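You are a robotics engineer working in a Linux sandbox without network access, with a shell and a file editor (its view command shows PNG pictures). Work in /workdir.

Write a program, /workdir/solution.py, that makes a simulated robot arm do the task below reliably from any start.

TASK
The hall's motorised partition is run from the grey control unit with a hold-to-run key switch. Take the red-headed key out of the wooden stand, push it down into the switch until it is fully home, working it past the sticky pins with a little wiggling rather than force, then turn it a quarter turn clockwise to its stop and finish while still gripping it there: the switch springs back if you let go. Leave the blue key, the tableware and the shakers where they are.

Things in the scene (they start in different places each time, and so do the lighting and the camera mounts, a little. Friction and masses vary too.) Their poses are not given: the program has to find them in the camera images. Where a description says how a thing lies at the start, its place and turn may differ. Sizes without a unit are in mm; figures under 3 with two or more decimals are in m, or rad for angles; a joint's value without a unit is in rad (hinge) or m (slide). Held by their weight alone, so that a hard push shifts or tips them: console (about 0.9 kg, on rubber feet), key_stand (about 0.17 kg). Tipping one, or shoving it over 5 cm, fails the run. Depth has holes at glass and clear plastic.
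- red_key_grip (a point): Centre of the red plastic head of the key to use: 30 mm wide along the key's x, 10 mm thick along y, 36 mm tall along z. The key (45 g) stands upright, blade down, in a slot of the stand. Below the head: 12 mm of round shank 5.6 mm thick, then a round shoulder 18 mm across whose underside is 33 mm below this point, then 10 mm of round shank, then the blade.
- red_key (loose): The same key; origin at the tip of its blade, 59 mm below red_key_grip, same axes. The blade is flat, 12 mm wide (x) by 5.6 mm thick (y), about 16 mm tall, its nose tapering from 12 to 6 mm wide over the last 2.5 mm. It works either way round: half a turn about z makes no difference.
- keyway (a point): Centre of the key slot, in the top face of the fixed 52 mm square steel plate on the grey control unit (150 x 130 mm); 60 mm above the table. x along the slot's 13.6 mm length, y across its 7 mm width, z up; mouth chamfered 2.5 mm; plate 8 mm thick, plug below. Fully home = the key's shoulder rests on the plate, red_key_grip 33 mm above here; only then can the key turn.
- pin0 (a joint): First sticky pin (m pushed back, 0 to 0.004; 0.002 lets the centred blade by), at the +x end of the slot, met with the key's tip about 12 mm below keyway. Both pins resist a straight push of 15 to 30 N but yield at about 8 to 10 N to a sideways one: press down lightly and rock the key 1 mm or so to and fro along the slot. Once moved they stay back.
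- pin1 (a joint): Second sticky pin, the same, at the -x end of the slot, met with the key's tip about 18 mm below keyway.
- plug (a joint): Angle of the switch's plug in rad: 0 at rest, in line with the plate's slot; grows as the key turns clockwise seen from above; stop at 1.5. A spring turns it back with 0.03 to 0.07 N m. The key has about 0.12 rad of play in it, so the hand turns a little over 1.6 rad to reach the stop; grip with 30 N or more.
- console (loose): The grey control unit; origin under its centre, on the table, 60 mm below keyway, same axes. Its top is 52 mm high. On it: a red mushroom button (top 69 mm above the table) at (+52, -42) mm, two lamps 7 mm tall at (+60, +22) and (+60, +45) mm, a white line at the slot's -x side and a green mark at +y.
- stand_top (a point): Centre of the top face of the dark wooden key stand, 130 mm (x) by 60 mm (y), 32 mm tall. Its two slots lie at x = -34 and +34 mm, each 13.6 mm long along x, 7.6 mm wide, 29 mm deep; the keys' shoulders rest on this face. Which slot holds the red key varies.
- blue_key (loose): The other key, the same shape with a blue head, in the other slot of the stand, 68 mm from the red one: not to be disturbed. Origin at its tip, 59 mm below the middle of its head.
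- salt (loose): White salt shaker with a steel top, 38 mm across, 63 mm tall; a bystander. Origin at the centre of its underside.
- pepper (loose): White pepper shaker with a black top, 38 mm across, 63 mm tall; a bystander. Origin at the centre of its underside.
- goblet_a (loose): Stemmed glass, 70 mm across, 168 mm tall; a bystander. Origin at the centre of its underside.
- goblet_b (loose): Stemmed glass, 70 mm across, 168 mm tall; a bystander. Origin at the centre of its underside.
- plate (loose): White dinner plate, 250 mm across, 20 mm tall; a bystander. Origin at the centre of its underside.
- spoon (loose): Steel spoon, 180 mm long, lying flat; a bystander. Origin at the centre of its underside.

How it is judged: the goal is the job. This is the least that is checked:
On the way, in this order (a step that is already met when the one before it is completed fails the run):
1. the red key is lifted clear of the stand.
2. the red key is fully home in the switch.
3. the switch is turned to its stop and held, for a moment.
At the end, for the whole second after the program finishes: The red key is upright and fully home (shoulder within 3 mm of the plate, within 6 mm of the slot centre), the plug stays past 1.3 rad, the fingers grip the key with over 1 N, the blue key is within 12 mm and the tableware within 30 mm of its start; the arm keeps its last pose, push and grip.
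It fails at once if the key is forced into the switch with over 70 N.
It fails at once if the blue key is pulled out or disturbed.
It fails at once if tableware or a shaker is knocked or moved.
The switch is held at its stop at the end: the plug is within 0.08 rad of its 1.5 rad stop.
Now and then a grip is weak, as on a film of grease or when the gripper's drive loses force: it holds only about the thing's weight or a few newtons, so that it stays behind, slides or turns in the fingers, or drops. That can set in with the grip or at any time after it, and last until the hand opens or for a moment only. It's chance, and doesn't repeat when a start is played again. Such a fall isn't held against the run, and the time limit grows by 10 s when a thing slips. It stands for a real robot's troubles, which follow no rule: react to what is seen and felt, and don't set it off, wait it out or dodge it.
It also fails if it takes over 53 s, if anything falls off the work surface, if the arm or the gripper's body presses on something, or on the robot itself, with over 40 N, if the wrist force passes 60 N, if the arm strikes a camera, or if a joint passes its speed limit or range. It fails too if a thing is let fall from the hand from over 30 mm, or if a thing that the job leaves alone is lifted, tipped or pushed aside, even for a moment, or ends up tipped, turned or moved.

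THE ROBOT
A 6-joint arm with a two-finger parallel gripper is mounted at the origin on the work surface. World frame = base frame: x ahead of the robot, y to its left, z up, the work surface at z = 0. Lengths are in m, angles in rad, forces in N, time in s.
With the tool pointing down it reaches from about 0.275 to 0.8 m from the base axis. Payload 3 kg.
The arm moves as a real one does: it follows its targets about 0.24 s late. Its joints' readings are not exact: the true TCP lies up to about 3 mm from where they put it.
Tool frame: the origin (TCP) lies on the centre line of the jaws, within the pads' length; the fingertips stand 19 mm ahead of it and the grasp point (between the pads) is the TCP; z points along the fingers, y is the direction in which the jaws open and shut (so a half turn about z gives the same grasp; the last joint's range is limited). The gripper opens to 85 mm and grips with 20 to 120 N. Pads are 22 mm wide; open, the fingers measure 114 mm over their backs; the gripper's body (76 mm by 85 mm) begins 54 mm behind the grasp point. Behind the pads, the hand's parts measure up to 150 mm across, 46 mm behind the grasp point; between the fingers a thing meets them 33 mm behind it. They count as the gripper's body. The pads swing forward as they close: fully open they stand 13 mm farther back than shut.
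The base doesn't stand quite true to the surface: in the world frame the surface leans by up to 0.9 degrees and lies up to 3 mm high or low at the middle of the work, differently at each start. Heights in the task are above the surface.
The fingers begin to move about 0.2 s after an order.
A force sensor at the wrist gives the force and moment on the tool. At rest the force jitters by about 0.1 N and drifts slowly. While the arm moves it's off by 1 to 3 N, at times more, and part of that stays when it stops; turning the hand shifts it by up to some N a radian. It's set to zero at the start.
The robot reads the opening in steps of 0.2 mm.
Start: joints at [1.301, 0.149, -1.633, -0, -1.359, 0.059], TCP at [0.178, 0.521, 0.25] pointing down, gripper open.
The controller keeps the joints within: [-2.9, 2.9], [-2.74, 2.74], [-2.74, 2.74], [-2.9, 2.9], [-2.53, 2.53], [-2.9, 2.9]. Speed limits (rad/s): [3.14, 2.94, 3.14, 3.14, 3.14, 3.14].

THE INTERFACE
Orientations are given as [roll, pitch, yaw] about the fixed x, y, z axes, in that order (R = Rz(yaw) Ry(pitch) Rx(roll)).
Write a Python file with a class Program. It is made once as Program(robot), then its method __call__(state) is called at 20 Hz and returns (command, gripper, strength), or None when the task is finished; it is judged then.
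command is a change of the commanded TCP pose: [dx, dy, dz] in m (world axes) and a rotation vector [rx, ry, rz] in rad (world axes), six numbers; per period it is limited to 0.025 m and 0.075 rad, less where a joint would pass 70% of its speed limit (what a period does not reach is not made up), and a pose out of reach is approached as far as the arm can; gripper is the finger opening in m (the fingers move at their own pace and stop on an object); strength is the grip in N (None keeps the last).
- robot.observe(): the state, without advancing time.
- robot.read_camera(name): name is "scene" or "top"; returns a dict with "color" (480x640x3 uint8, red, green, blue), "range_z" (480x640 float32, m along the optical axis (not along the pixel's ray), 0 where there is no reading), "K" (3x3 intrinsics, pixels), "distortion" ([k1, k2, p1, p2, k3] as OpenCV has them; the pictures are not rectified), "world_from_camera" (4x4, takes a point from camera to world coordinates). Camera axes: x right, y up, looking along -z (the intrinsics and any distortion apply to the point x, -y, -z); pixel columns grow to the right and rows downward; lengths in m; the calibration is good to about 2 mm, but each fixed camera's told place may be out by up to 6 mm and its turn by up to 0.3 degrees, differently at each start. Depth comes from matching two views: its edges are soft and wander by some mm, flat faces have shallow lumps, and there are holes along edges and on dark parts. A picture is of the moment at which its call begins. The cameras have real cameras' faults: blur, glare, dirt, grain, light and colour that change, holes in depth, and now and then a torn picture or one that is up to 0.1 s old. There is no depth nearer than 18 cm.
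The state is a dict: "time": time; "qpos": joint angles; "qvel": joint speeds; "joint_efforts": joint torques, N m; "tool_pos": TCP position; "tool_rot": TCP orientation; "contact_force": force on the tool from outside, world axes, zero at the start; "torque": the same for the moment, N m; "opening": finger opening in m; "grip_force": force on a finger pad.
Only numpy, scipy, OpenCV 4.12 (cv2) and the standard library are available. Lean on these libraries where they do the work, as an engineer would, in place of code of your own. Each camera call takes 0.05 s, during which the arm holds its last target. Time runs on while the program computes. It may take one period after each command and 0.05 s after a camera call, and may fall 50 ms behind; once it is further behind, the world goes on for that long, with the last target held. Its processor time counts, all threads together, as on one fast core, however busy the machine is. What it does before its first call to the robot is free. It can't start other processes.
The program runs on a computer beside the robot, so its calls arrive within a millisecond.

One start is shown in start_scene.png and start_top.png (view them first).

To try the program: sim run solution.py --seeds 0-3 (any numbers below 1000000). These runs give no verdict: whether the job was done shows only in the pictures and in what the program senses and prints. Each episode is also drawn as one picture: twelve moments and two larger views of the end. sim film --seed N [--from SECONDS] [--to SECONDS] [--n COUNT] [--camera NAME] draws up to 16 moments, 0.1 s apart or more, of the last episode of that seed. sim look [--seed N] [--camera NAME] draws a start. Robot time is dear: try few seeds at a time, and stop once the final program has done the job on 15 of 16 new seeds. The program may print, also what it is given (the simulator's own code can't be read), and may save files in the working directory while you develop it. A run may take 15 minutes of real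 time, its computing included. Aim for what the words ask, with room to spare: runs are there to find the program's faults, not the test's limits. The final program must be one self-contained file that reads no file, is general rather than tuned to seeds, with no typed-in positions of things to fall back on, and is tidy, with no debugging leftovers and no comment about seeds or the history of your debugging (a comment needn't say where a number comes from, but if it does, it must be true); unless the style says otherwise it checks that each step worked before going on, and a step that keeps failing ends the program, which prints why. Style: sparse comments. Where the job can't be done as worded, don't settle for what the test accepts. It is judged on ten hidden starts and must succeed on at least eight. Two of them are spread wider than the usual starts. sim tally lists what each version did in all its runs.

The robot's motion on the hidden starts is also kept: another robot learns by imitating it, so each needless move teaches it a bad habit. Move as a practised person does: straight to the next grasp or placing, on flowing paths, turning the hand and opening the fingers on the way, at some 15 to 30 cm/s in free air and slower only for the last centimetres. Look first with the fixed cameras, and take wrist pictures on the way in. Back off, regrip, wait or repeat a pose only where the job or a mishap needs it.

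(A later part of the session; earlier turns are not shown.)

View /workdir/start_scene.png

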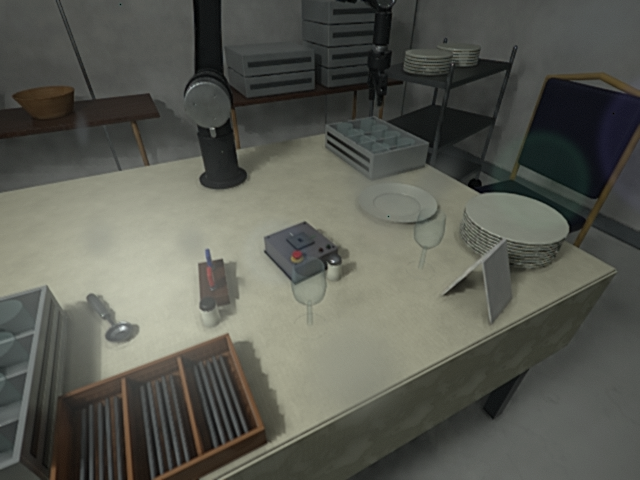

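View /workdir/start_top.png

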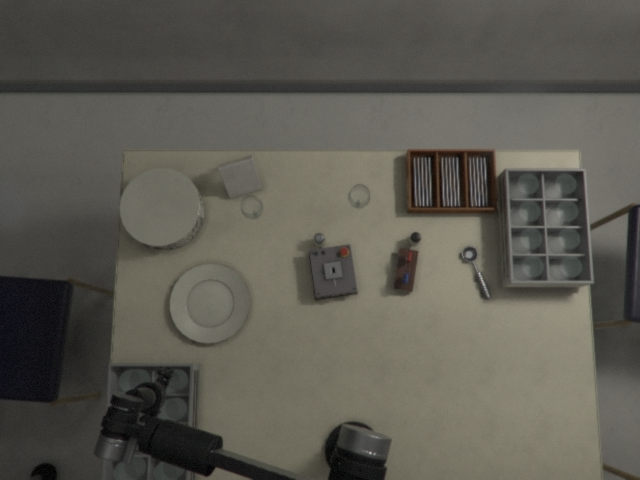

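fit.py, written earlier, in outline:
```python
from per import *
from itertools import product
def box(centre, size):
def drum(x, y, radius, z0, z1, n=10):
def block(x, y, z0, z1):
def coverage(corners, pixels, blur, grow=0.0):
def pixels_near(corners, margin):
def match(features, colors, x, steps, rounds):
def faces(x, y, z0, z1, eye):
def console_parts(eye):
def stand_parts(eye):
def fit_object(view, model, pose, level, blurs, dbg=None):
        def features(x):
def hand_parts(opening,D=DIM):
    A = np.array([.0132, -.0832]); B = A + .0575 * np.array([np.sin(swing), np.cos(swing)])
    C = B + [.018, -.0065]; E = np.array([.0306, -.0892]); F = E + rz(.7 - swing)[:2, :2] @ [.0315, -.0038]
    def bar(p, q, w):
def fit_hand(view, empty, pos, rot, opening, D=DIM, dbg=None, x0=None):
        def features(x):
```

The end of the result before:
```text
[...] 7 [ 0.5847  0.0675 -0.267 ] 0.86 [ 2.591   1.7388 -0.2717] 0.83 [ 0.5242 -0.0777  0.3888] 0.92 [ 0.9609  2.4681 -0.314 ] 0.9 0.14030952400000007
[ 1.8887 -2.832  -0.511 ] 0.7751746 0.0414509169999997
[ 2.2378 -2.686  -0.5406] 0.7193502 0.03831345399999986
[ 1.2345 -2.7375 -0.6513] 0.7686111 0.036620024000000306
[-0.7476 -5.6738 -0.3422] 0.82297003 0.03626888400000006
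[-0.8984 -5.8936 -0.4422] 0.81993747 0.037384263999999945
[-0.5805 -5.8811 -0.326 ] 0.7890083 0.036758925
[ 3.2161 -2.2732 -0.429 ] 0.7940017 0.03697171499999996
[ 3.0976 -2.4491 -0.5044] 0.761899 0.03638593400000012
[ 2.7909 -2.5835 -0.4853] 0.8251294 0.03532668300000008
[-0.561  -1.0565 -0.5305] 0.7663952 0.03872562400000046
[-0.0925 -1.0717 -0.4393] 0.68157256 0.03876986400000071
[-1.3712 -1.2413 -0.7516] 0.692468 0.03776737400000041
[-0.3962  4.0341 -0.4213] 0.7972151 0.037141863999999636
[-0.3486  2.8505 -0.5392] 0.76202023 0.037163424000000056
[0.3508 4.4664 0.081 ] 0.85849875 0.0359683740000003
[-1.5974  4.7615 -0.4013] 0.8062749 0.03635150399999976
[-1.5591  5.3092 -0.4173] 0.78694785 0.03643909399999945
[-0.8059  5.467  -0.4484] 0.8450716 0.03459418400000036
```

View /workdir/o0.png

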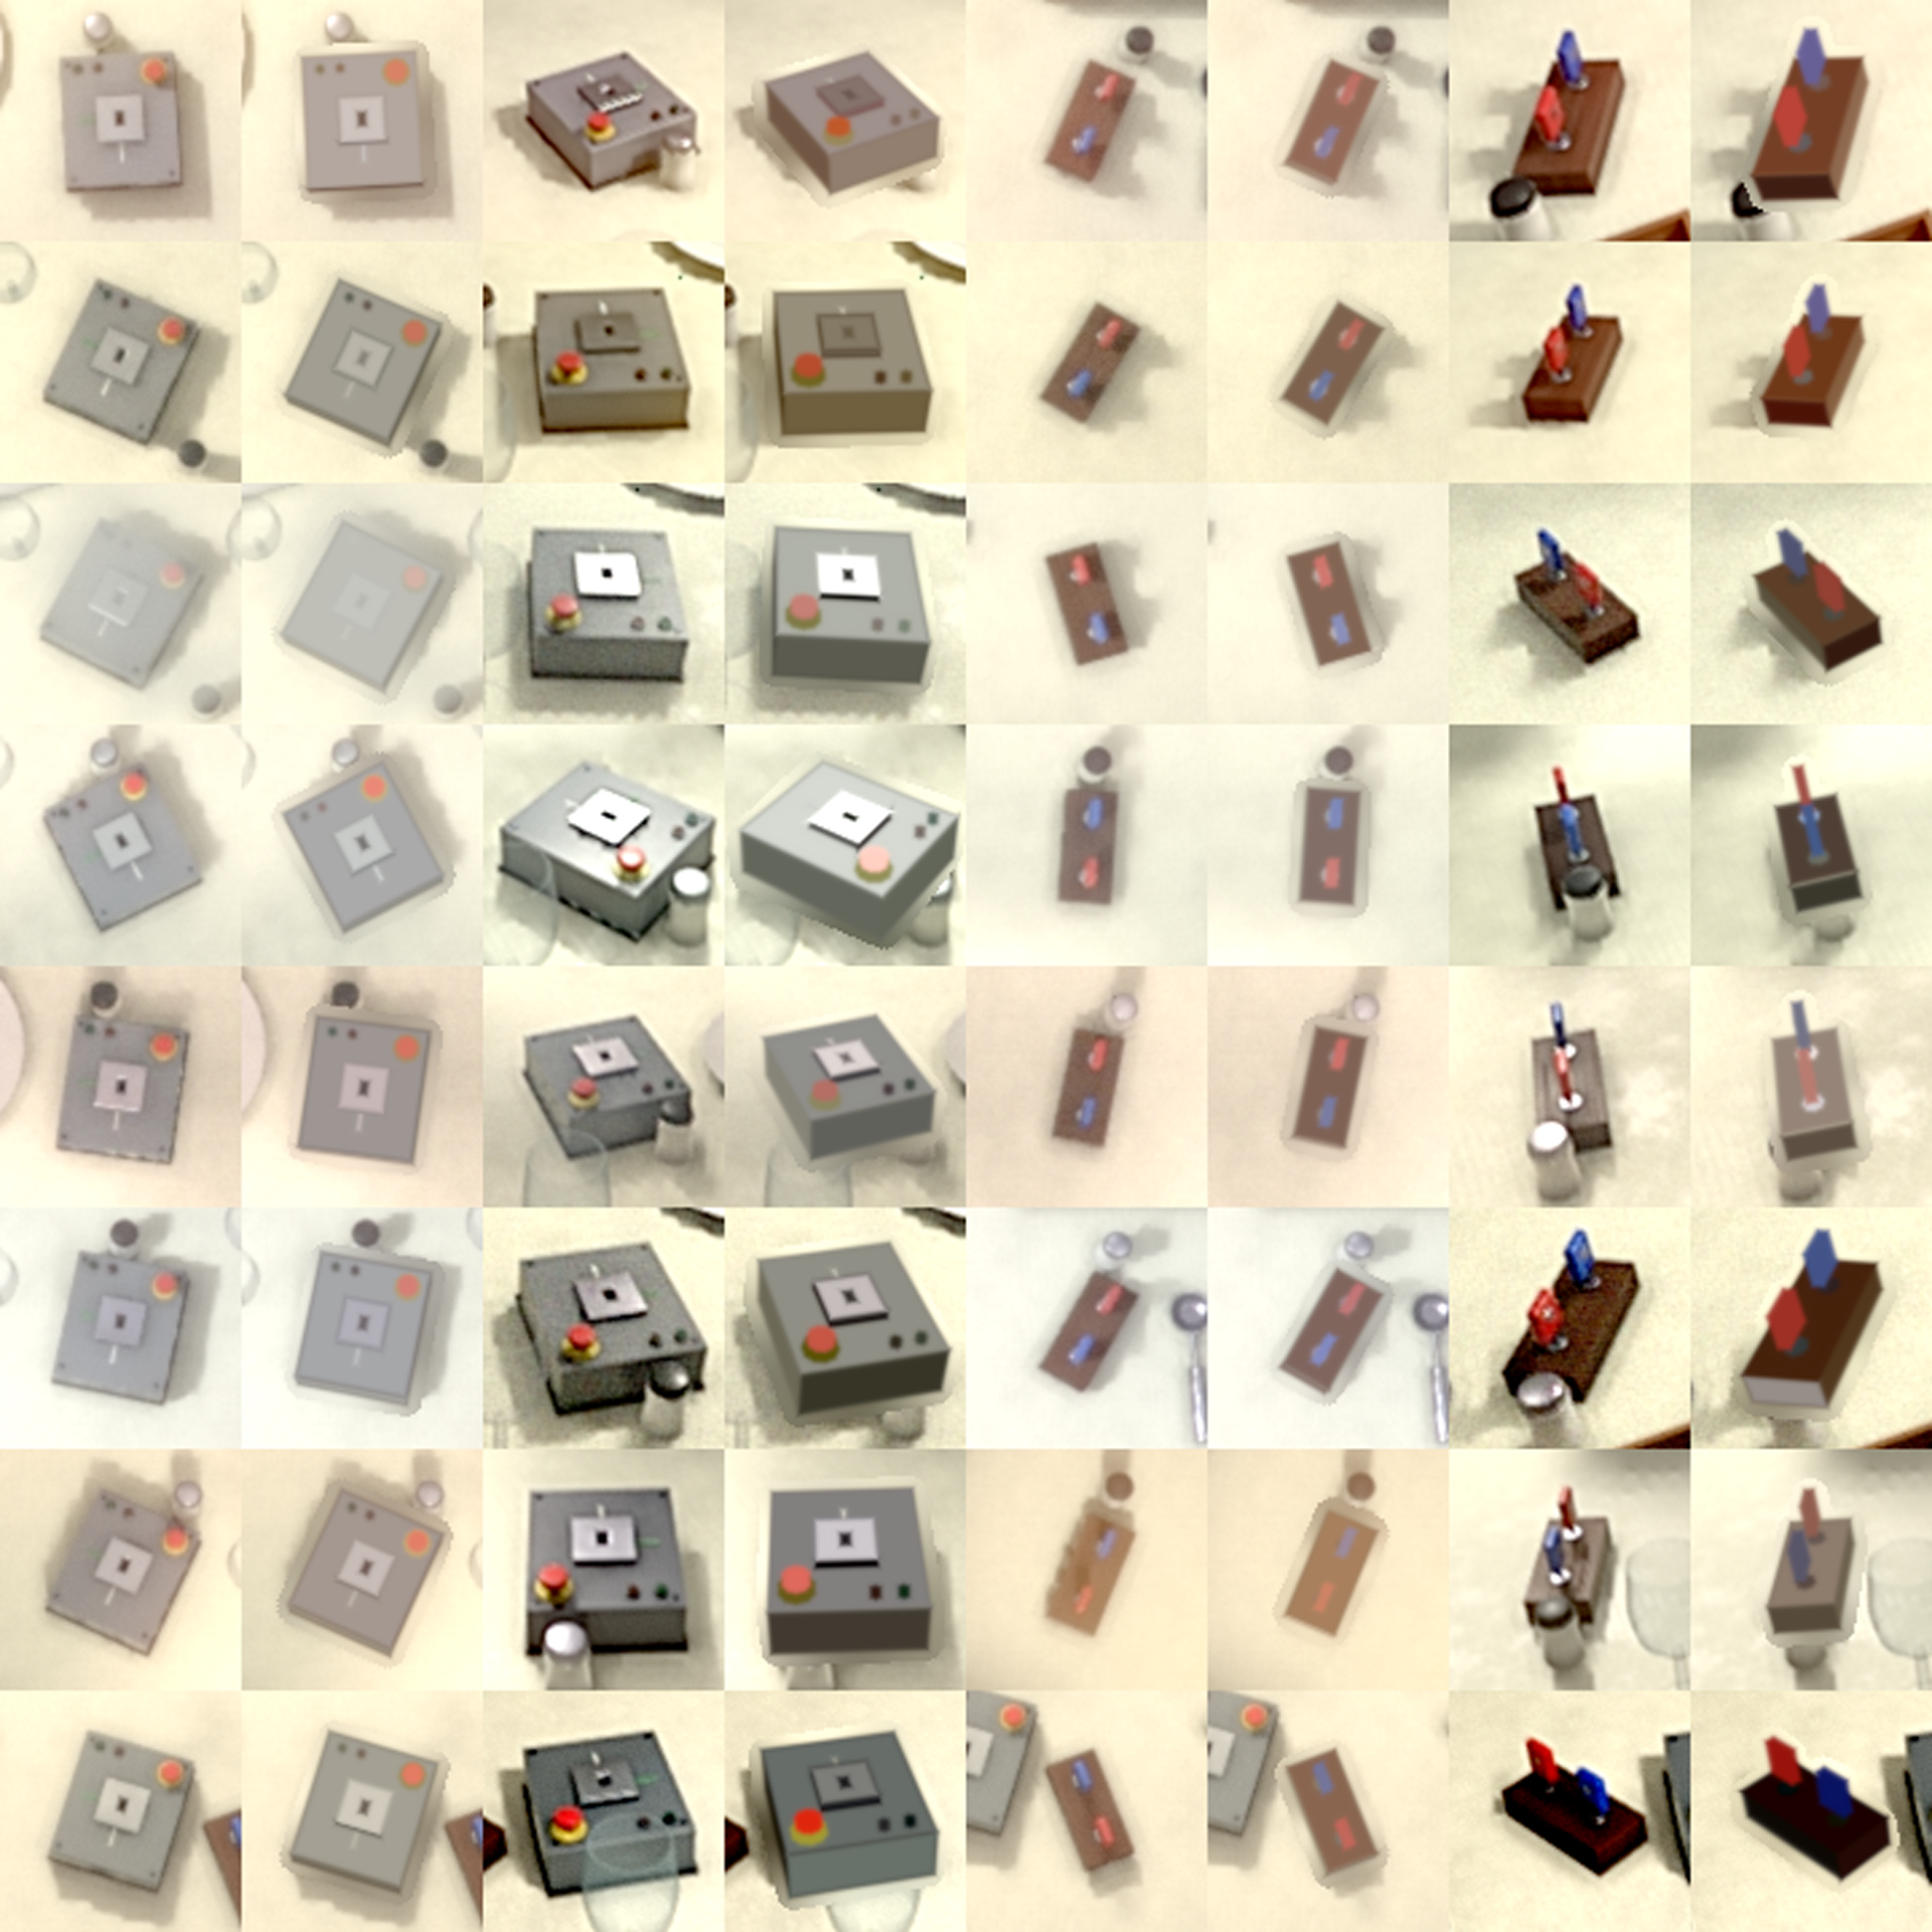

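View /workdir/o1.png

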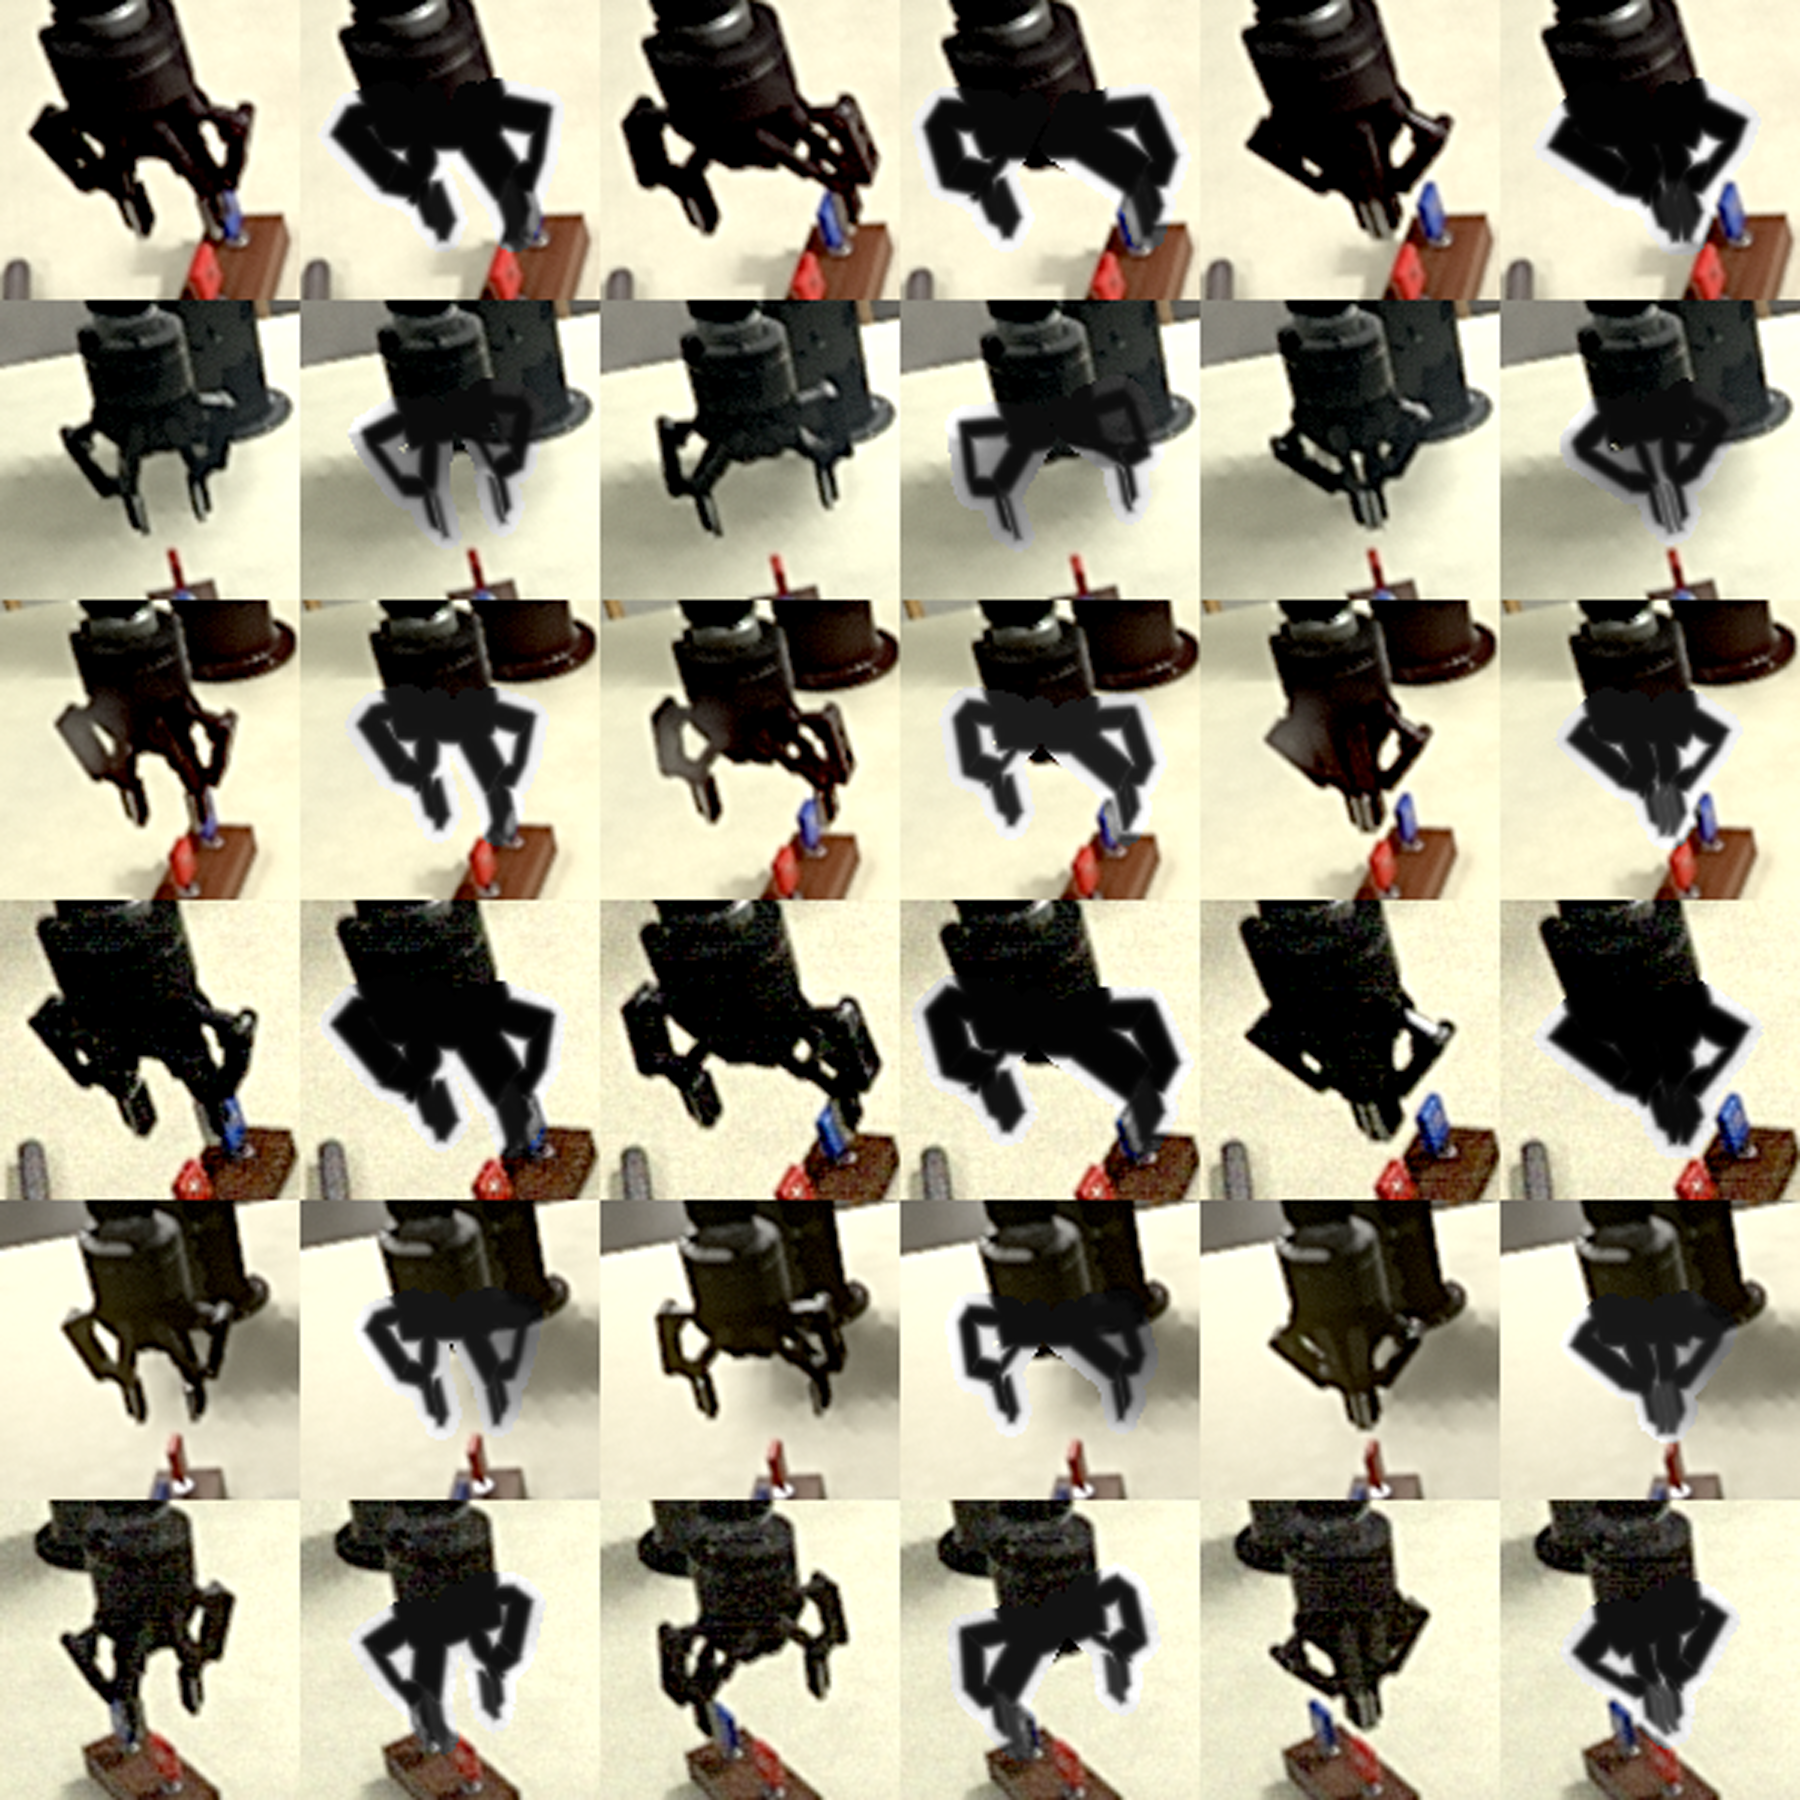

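```bash
cd /workdir; cat > v6.py <<'E'
import fit
from fit import *
import pickle,time,glob
np.set_printoptions(precision=4,suppress=True,linewidth=200)
def hp(opening,D):
    swing = np.arcsin((opening / 2 - .0055) / .0575)
    z=D['z']
    A = np.array([.0132, -.0832+z]); B = A + .0575 * np.array([np.sin(swing), np.cos(swing)])
    C = B + [.018, -.0065]; E = np.array([.0306, -.0892+z]); F = E + rz(.7 - swing)[:2, :2] @ [.0315, -.0038]
    inner, tip = opening / 2, B[1] + .0447-z
    def bar(p, q, w, r):
        return np.array([[x, *(e + r * np.array([np.cos(a), np.sin(a)]))] for x in (-w, w) for e in (p, q) for a in np.arange(6) * np.pi / 3])
    pad = box((0, inner + D['padt'] / 2, tip - .019), (.022, D['padt'], .038))
    back = np.array([[x*D['tw'], inner + y, z] for x in (-1, 1) for y, z in ((.005, B[1]), (D['fb'], B[1]), (D['fb2'], tip - D['fz']), (.005, tip - D['fz']))])
    finger = [pad, back, bar(A, B, D['iw'],D['ir']), bar(B, C, D['fw'],D['fr']), bar(C, F, D['cw'],D['cr']), bar(E, F, D['dw'],D['dr'])]
    body=np.vstack([drum(0, 0, D['R'], -.15, D['rz'],16),box((0,0,D['pz']),(2*D['px'],2*D['py'],0))])
    return finger + [p * [1, -1, 1] for p in finger] + [body]
fit.hand_parts=hp
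D0=dict(z=0,padt=.0075,tw=.0075,fb=.013,fb2=.012,fz=.008,iw=.0185,ir=.005,fw=.0135,fr=.005,cw=.0125,cr=.005,dw=.0125,dr=.005,R=.0375,rz=-.1,pz=-.066,px=.02,py=.03)
S=[]
for f in sorted(glob.glob('d2/*')):
    D,log,c,b,k=pickle.load(open(f,'rb'));e=View(D[0]['scene']);e.color=cv2.GaussianBlur(e.color,(0,0),.6)
    for d in D[1:]:
        st=d['st'];v=View(d['scene']);v.color=cv2.GaussianBlur(v.color,(0,0),.6);S.append((v,e,st['tool_pos'],Rotation.from_euler('xyz',st['tool_rot']).as_matrix(),st['opening']))
D=dict(D0)
for it in range(4):
    dbg=[];X=[fit_hand(*s,D=D,dbg=dbg) for s in S]
    print(np.mean([x[1] for x in X]))
    if it==3:break
    def res(p):
        Dd=dict(zip(D0,p*1e-3));out=[]
        for (v,e,pos,rot,op),(x,_,ac,_),(_,u,w,_) in zip(S,X,dbg):
            px=np.c_[u,w].astype(np.float32);c=[coverage(v.project(q@rot.T+pos+x[:2]@ac),px,.96,x[2]*.5) for q in hp(op,Dd)]
            hand=np.max(c,0);du,dv=(px-px.mean(0)).T/30;now=v.color[w,u].mean(1)
            F=np.vstack([hand,np.maximum(c[0],c[6]),e.color[w,u].mean(1)/100*np.array([du*0+1,du,dv,du*du,du*dv,dv*dv])*(1-hand)]).T.astype(float)
            out.append((now-F@np.linalg.lstsq(F,now,rcond=None)[0])/now.std())
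        return np.r_[np.concatenate(out),(p-np.array(list(D0.values()))*1e3)*.3]
    p=np.array(list(D.values()))*1e3
    for _ in range(4):
        r=res(p);J=np.array([(res(p+d*.2)-r)/.2 for d in np.eye(len(p))]).T;p=p-np.linalg.lstsq(J,r,rcond=None)[0]
    D=dict(zip(D0,p*1e-3));print({k:round(float(v)*1e3,1) for k,v in D.items()})
for x in X:print(x[0]*[1e3,1e3,1],x[1])
show(dbg,'o1.png',3,S=100,f=3)
# body radius profile
prof=[]
for (v,e,pos,rot,op),(x,_,ac,ray) in list(zip(S,X))[::3]:
    P=(v.cloud()[v.depth>0]-pos-x[:2]@ac)@rot;r=np.hypot(P[:,0],P[:,1]);eye=(v.t-pos)@rot;eye=eye[:2]/np.linalg.norm(eye[:2])
    m=(r<.06)&(abs(P[:,:2]@[eye[1],-eye[0]])<.02)
    print(np.array([np.median(r[m&(abs(P[:,2]-z)<.004)]) for z in np.arange(-.07,-.21,-.008)]).round(4)*1e3)
E
OMP_NUM_THREADS=1 python3 v6.py 2>&1 | grep -v -i warn
```

View /workdir/o1.png

```text
0.8331325
{'z': 0.4, 'padt': 5.3, 'tw': 8.3, 'fb': 13.2, 'fb2': 12.2, 'fz': 9.3, 'iw': 13.7, 'ir': 5.9, 'fw': 6.3, 'fr': 6.1, 'cw': 11.6, 'cr': 6.1, 'dw': 7.5, 'dr': 4.3, 'R': 37.2, 'rz': -90.5, 'pz': -58.0, 'px': 12.2, 'py': 24.0}
0.90052223
{'z': 0.6, 'padt': 5.2, 'tw': 8.4, 'fb': 13.1, 'fb2': 12.1, 'fz': 9.0, 'iw': 13.4, 'ir': 5.9, 'fw': 6.2, 'fr': 6.1, 'cw': 11.6, 'cr': 6.1, 'dw': 6.1, 'dr': 4.5, 'R': 37.7, 'rz': -88.6, 'pz': -54.5, 'px': 7.9, 'py': 21.9}
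0.9015078
{'z': 0.9, 'padt': 5.2, 'tw': 8.4, 'fb': 13.1, 'fb2': 12.0, 'fz': 8.8, 'iw': 13.4, 'ir': 5.9, 'fw': 6.2, 'fr': 6.0, 'cw': 11.6, 'cr': 6.0, 'dw': 5.8, 'dr': 4.5, 'R': 37.8, 'rz': -88.2, 'pz': -52.4, 'px': 5.9, 'py': 20.8}
0.9020259
[ 1.889  -2.1481 -0.2315] 0.91253364
[ 1.969  -2.1393 -0.239 ] 0.8859801
[ 2.0114 -2.2034 -0.1012] 0.9087325
[-0.4925 -4.6729 -0.1062] 0.8984126
[-0.2451 -4.7266 -0.1582] 0.8746358
[-0.3688 -4.7511 -0.1185] 0.85622835
[ 3.1664 -1.8285 -0.2713] 0.9158743
[ 2.8614 -1.758  -0.2911] 0.90401024
[ 3.2426 -1.8693 -0.1522] 0.9136933
[-0.6067 -0.4978 -0.1336] 0.9118196
[-0.5853 -0.3122 -0.1188] 0.84396476
[-0.56  -0.586 -0.097] 0.8239276
[-0.5915  4.1784 -0.2572] 0.94175225
[-0.7454  4.064  -0.3142] 0.9005209
[-0.0574  5.0402  0.0679] 0.93211806
[-1.1749  6.2427 -0.2401] 0.93409544
[-1.1426  6.6212 -0.1899] 0.9317431
[-1.1799  6.5296 -0.106 ] 0.9464238
[23.1 21.  18.8 20.8 27.  34.  35.5 36.1 36.8 37.2 32.3 21.6 20.  23.2 24.3 24.1 24.  24.4]
[17.9 19.5 15.7 14.7 23.7 33.  33.9 35.2 35.8 35.6 32.3 20.8 17.4 21.  24.6 24.4 24.8 24.2]
[17.7 16.2 16.8 16.2 21.2 32.7 32.9 33.1 33.1 32.4 26.2 18.1 16.9 21.1 22.7 22.3 22.1 22.3]
[20.6 25.7 22.9 25.1 31.6 37.5 39.9 38.9 38.9 39.3 38.3 25.6 23.4 23.7 26.6 26.4 26.8 27.1]
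[18.8 21.5 17.6 17.5 22.9 32.9 35.  35.6 36.1 36.1 33.3 20.9 19.1 20.2 23.6 24.1 23.7 24.6]
[16.1 18.8 17.4 17.3 26.  34.2 35.5 35.3 35.9 35.9 33.8 21.3 19.8 20.5 24.4 24.8 25.5 24.7]
```

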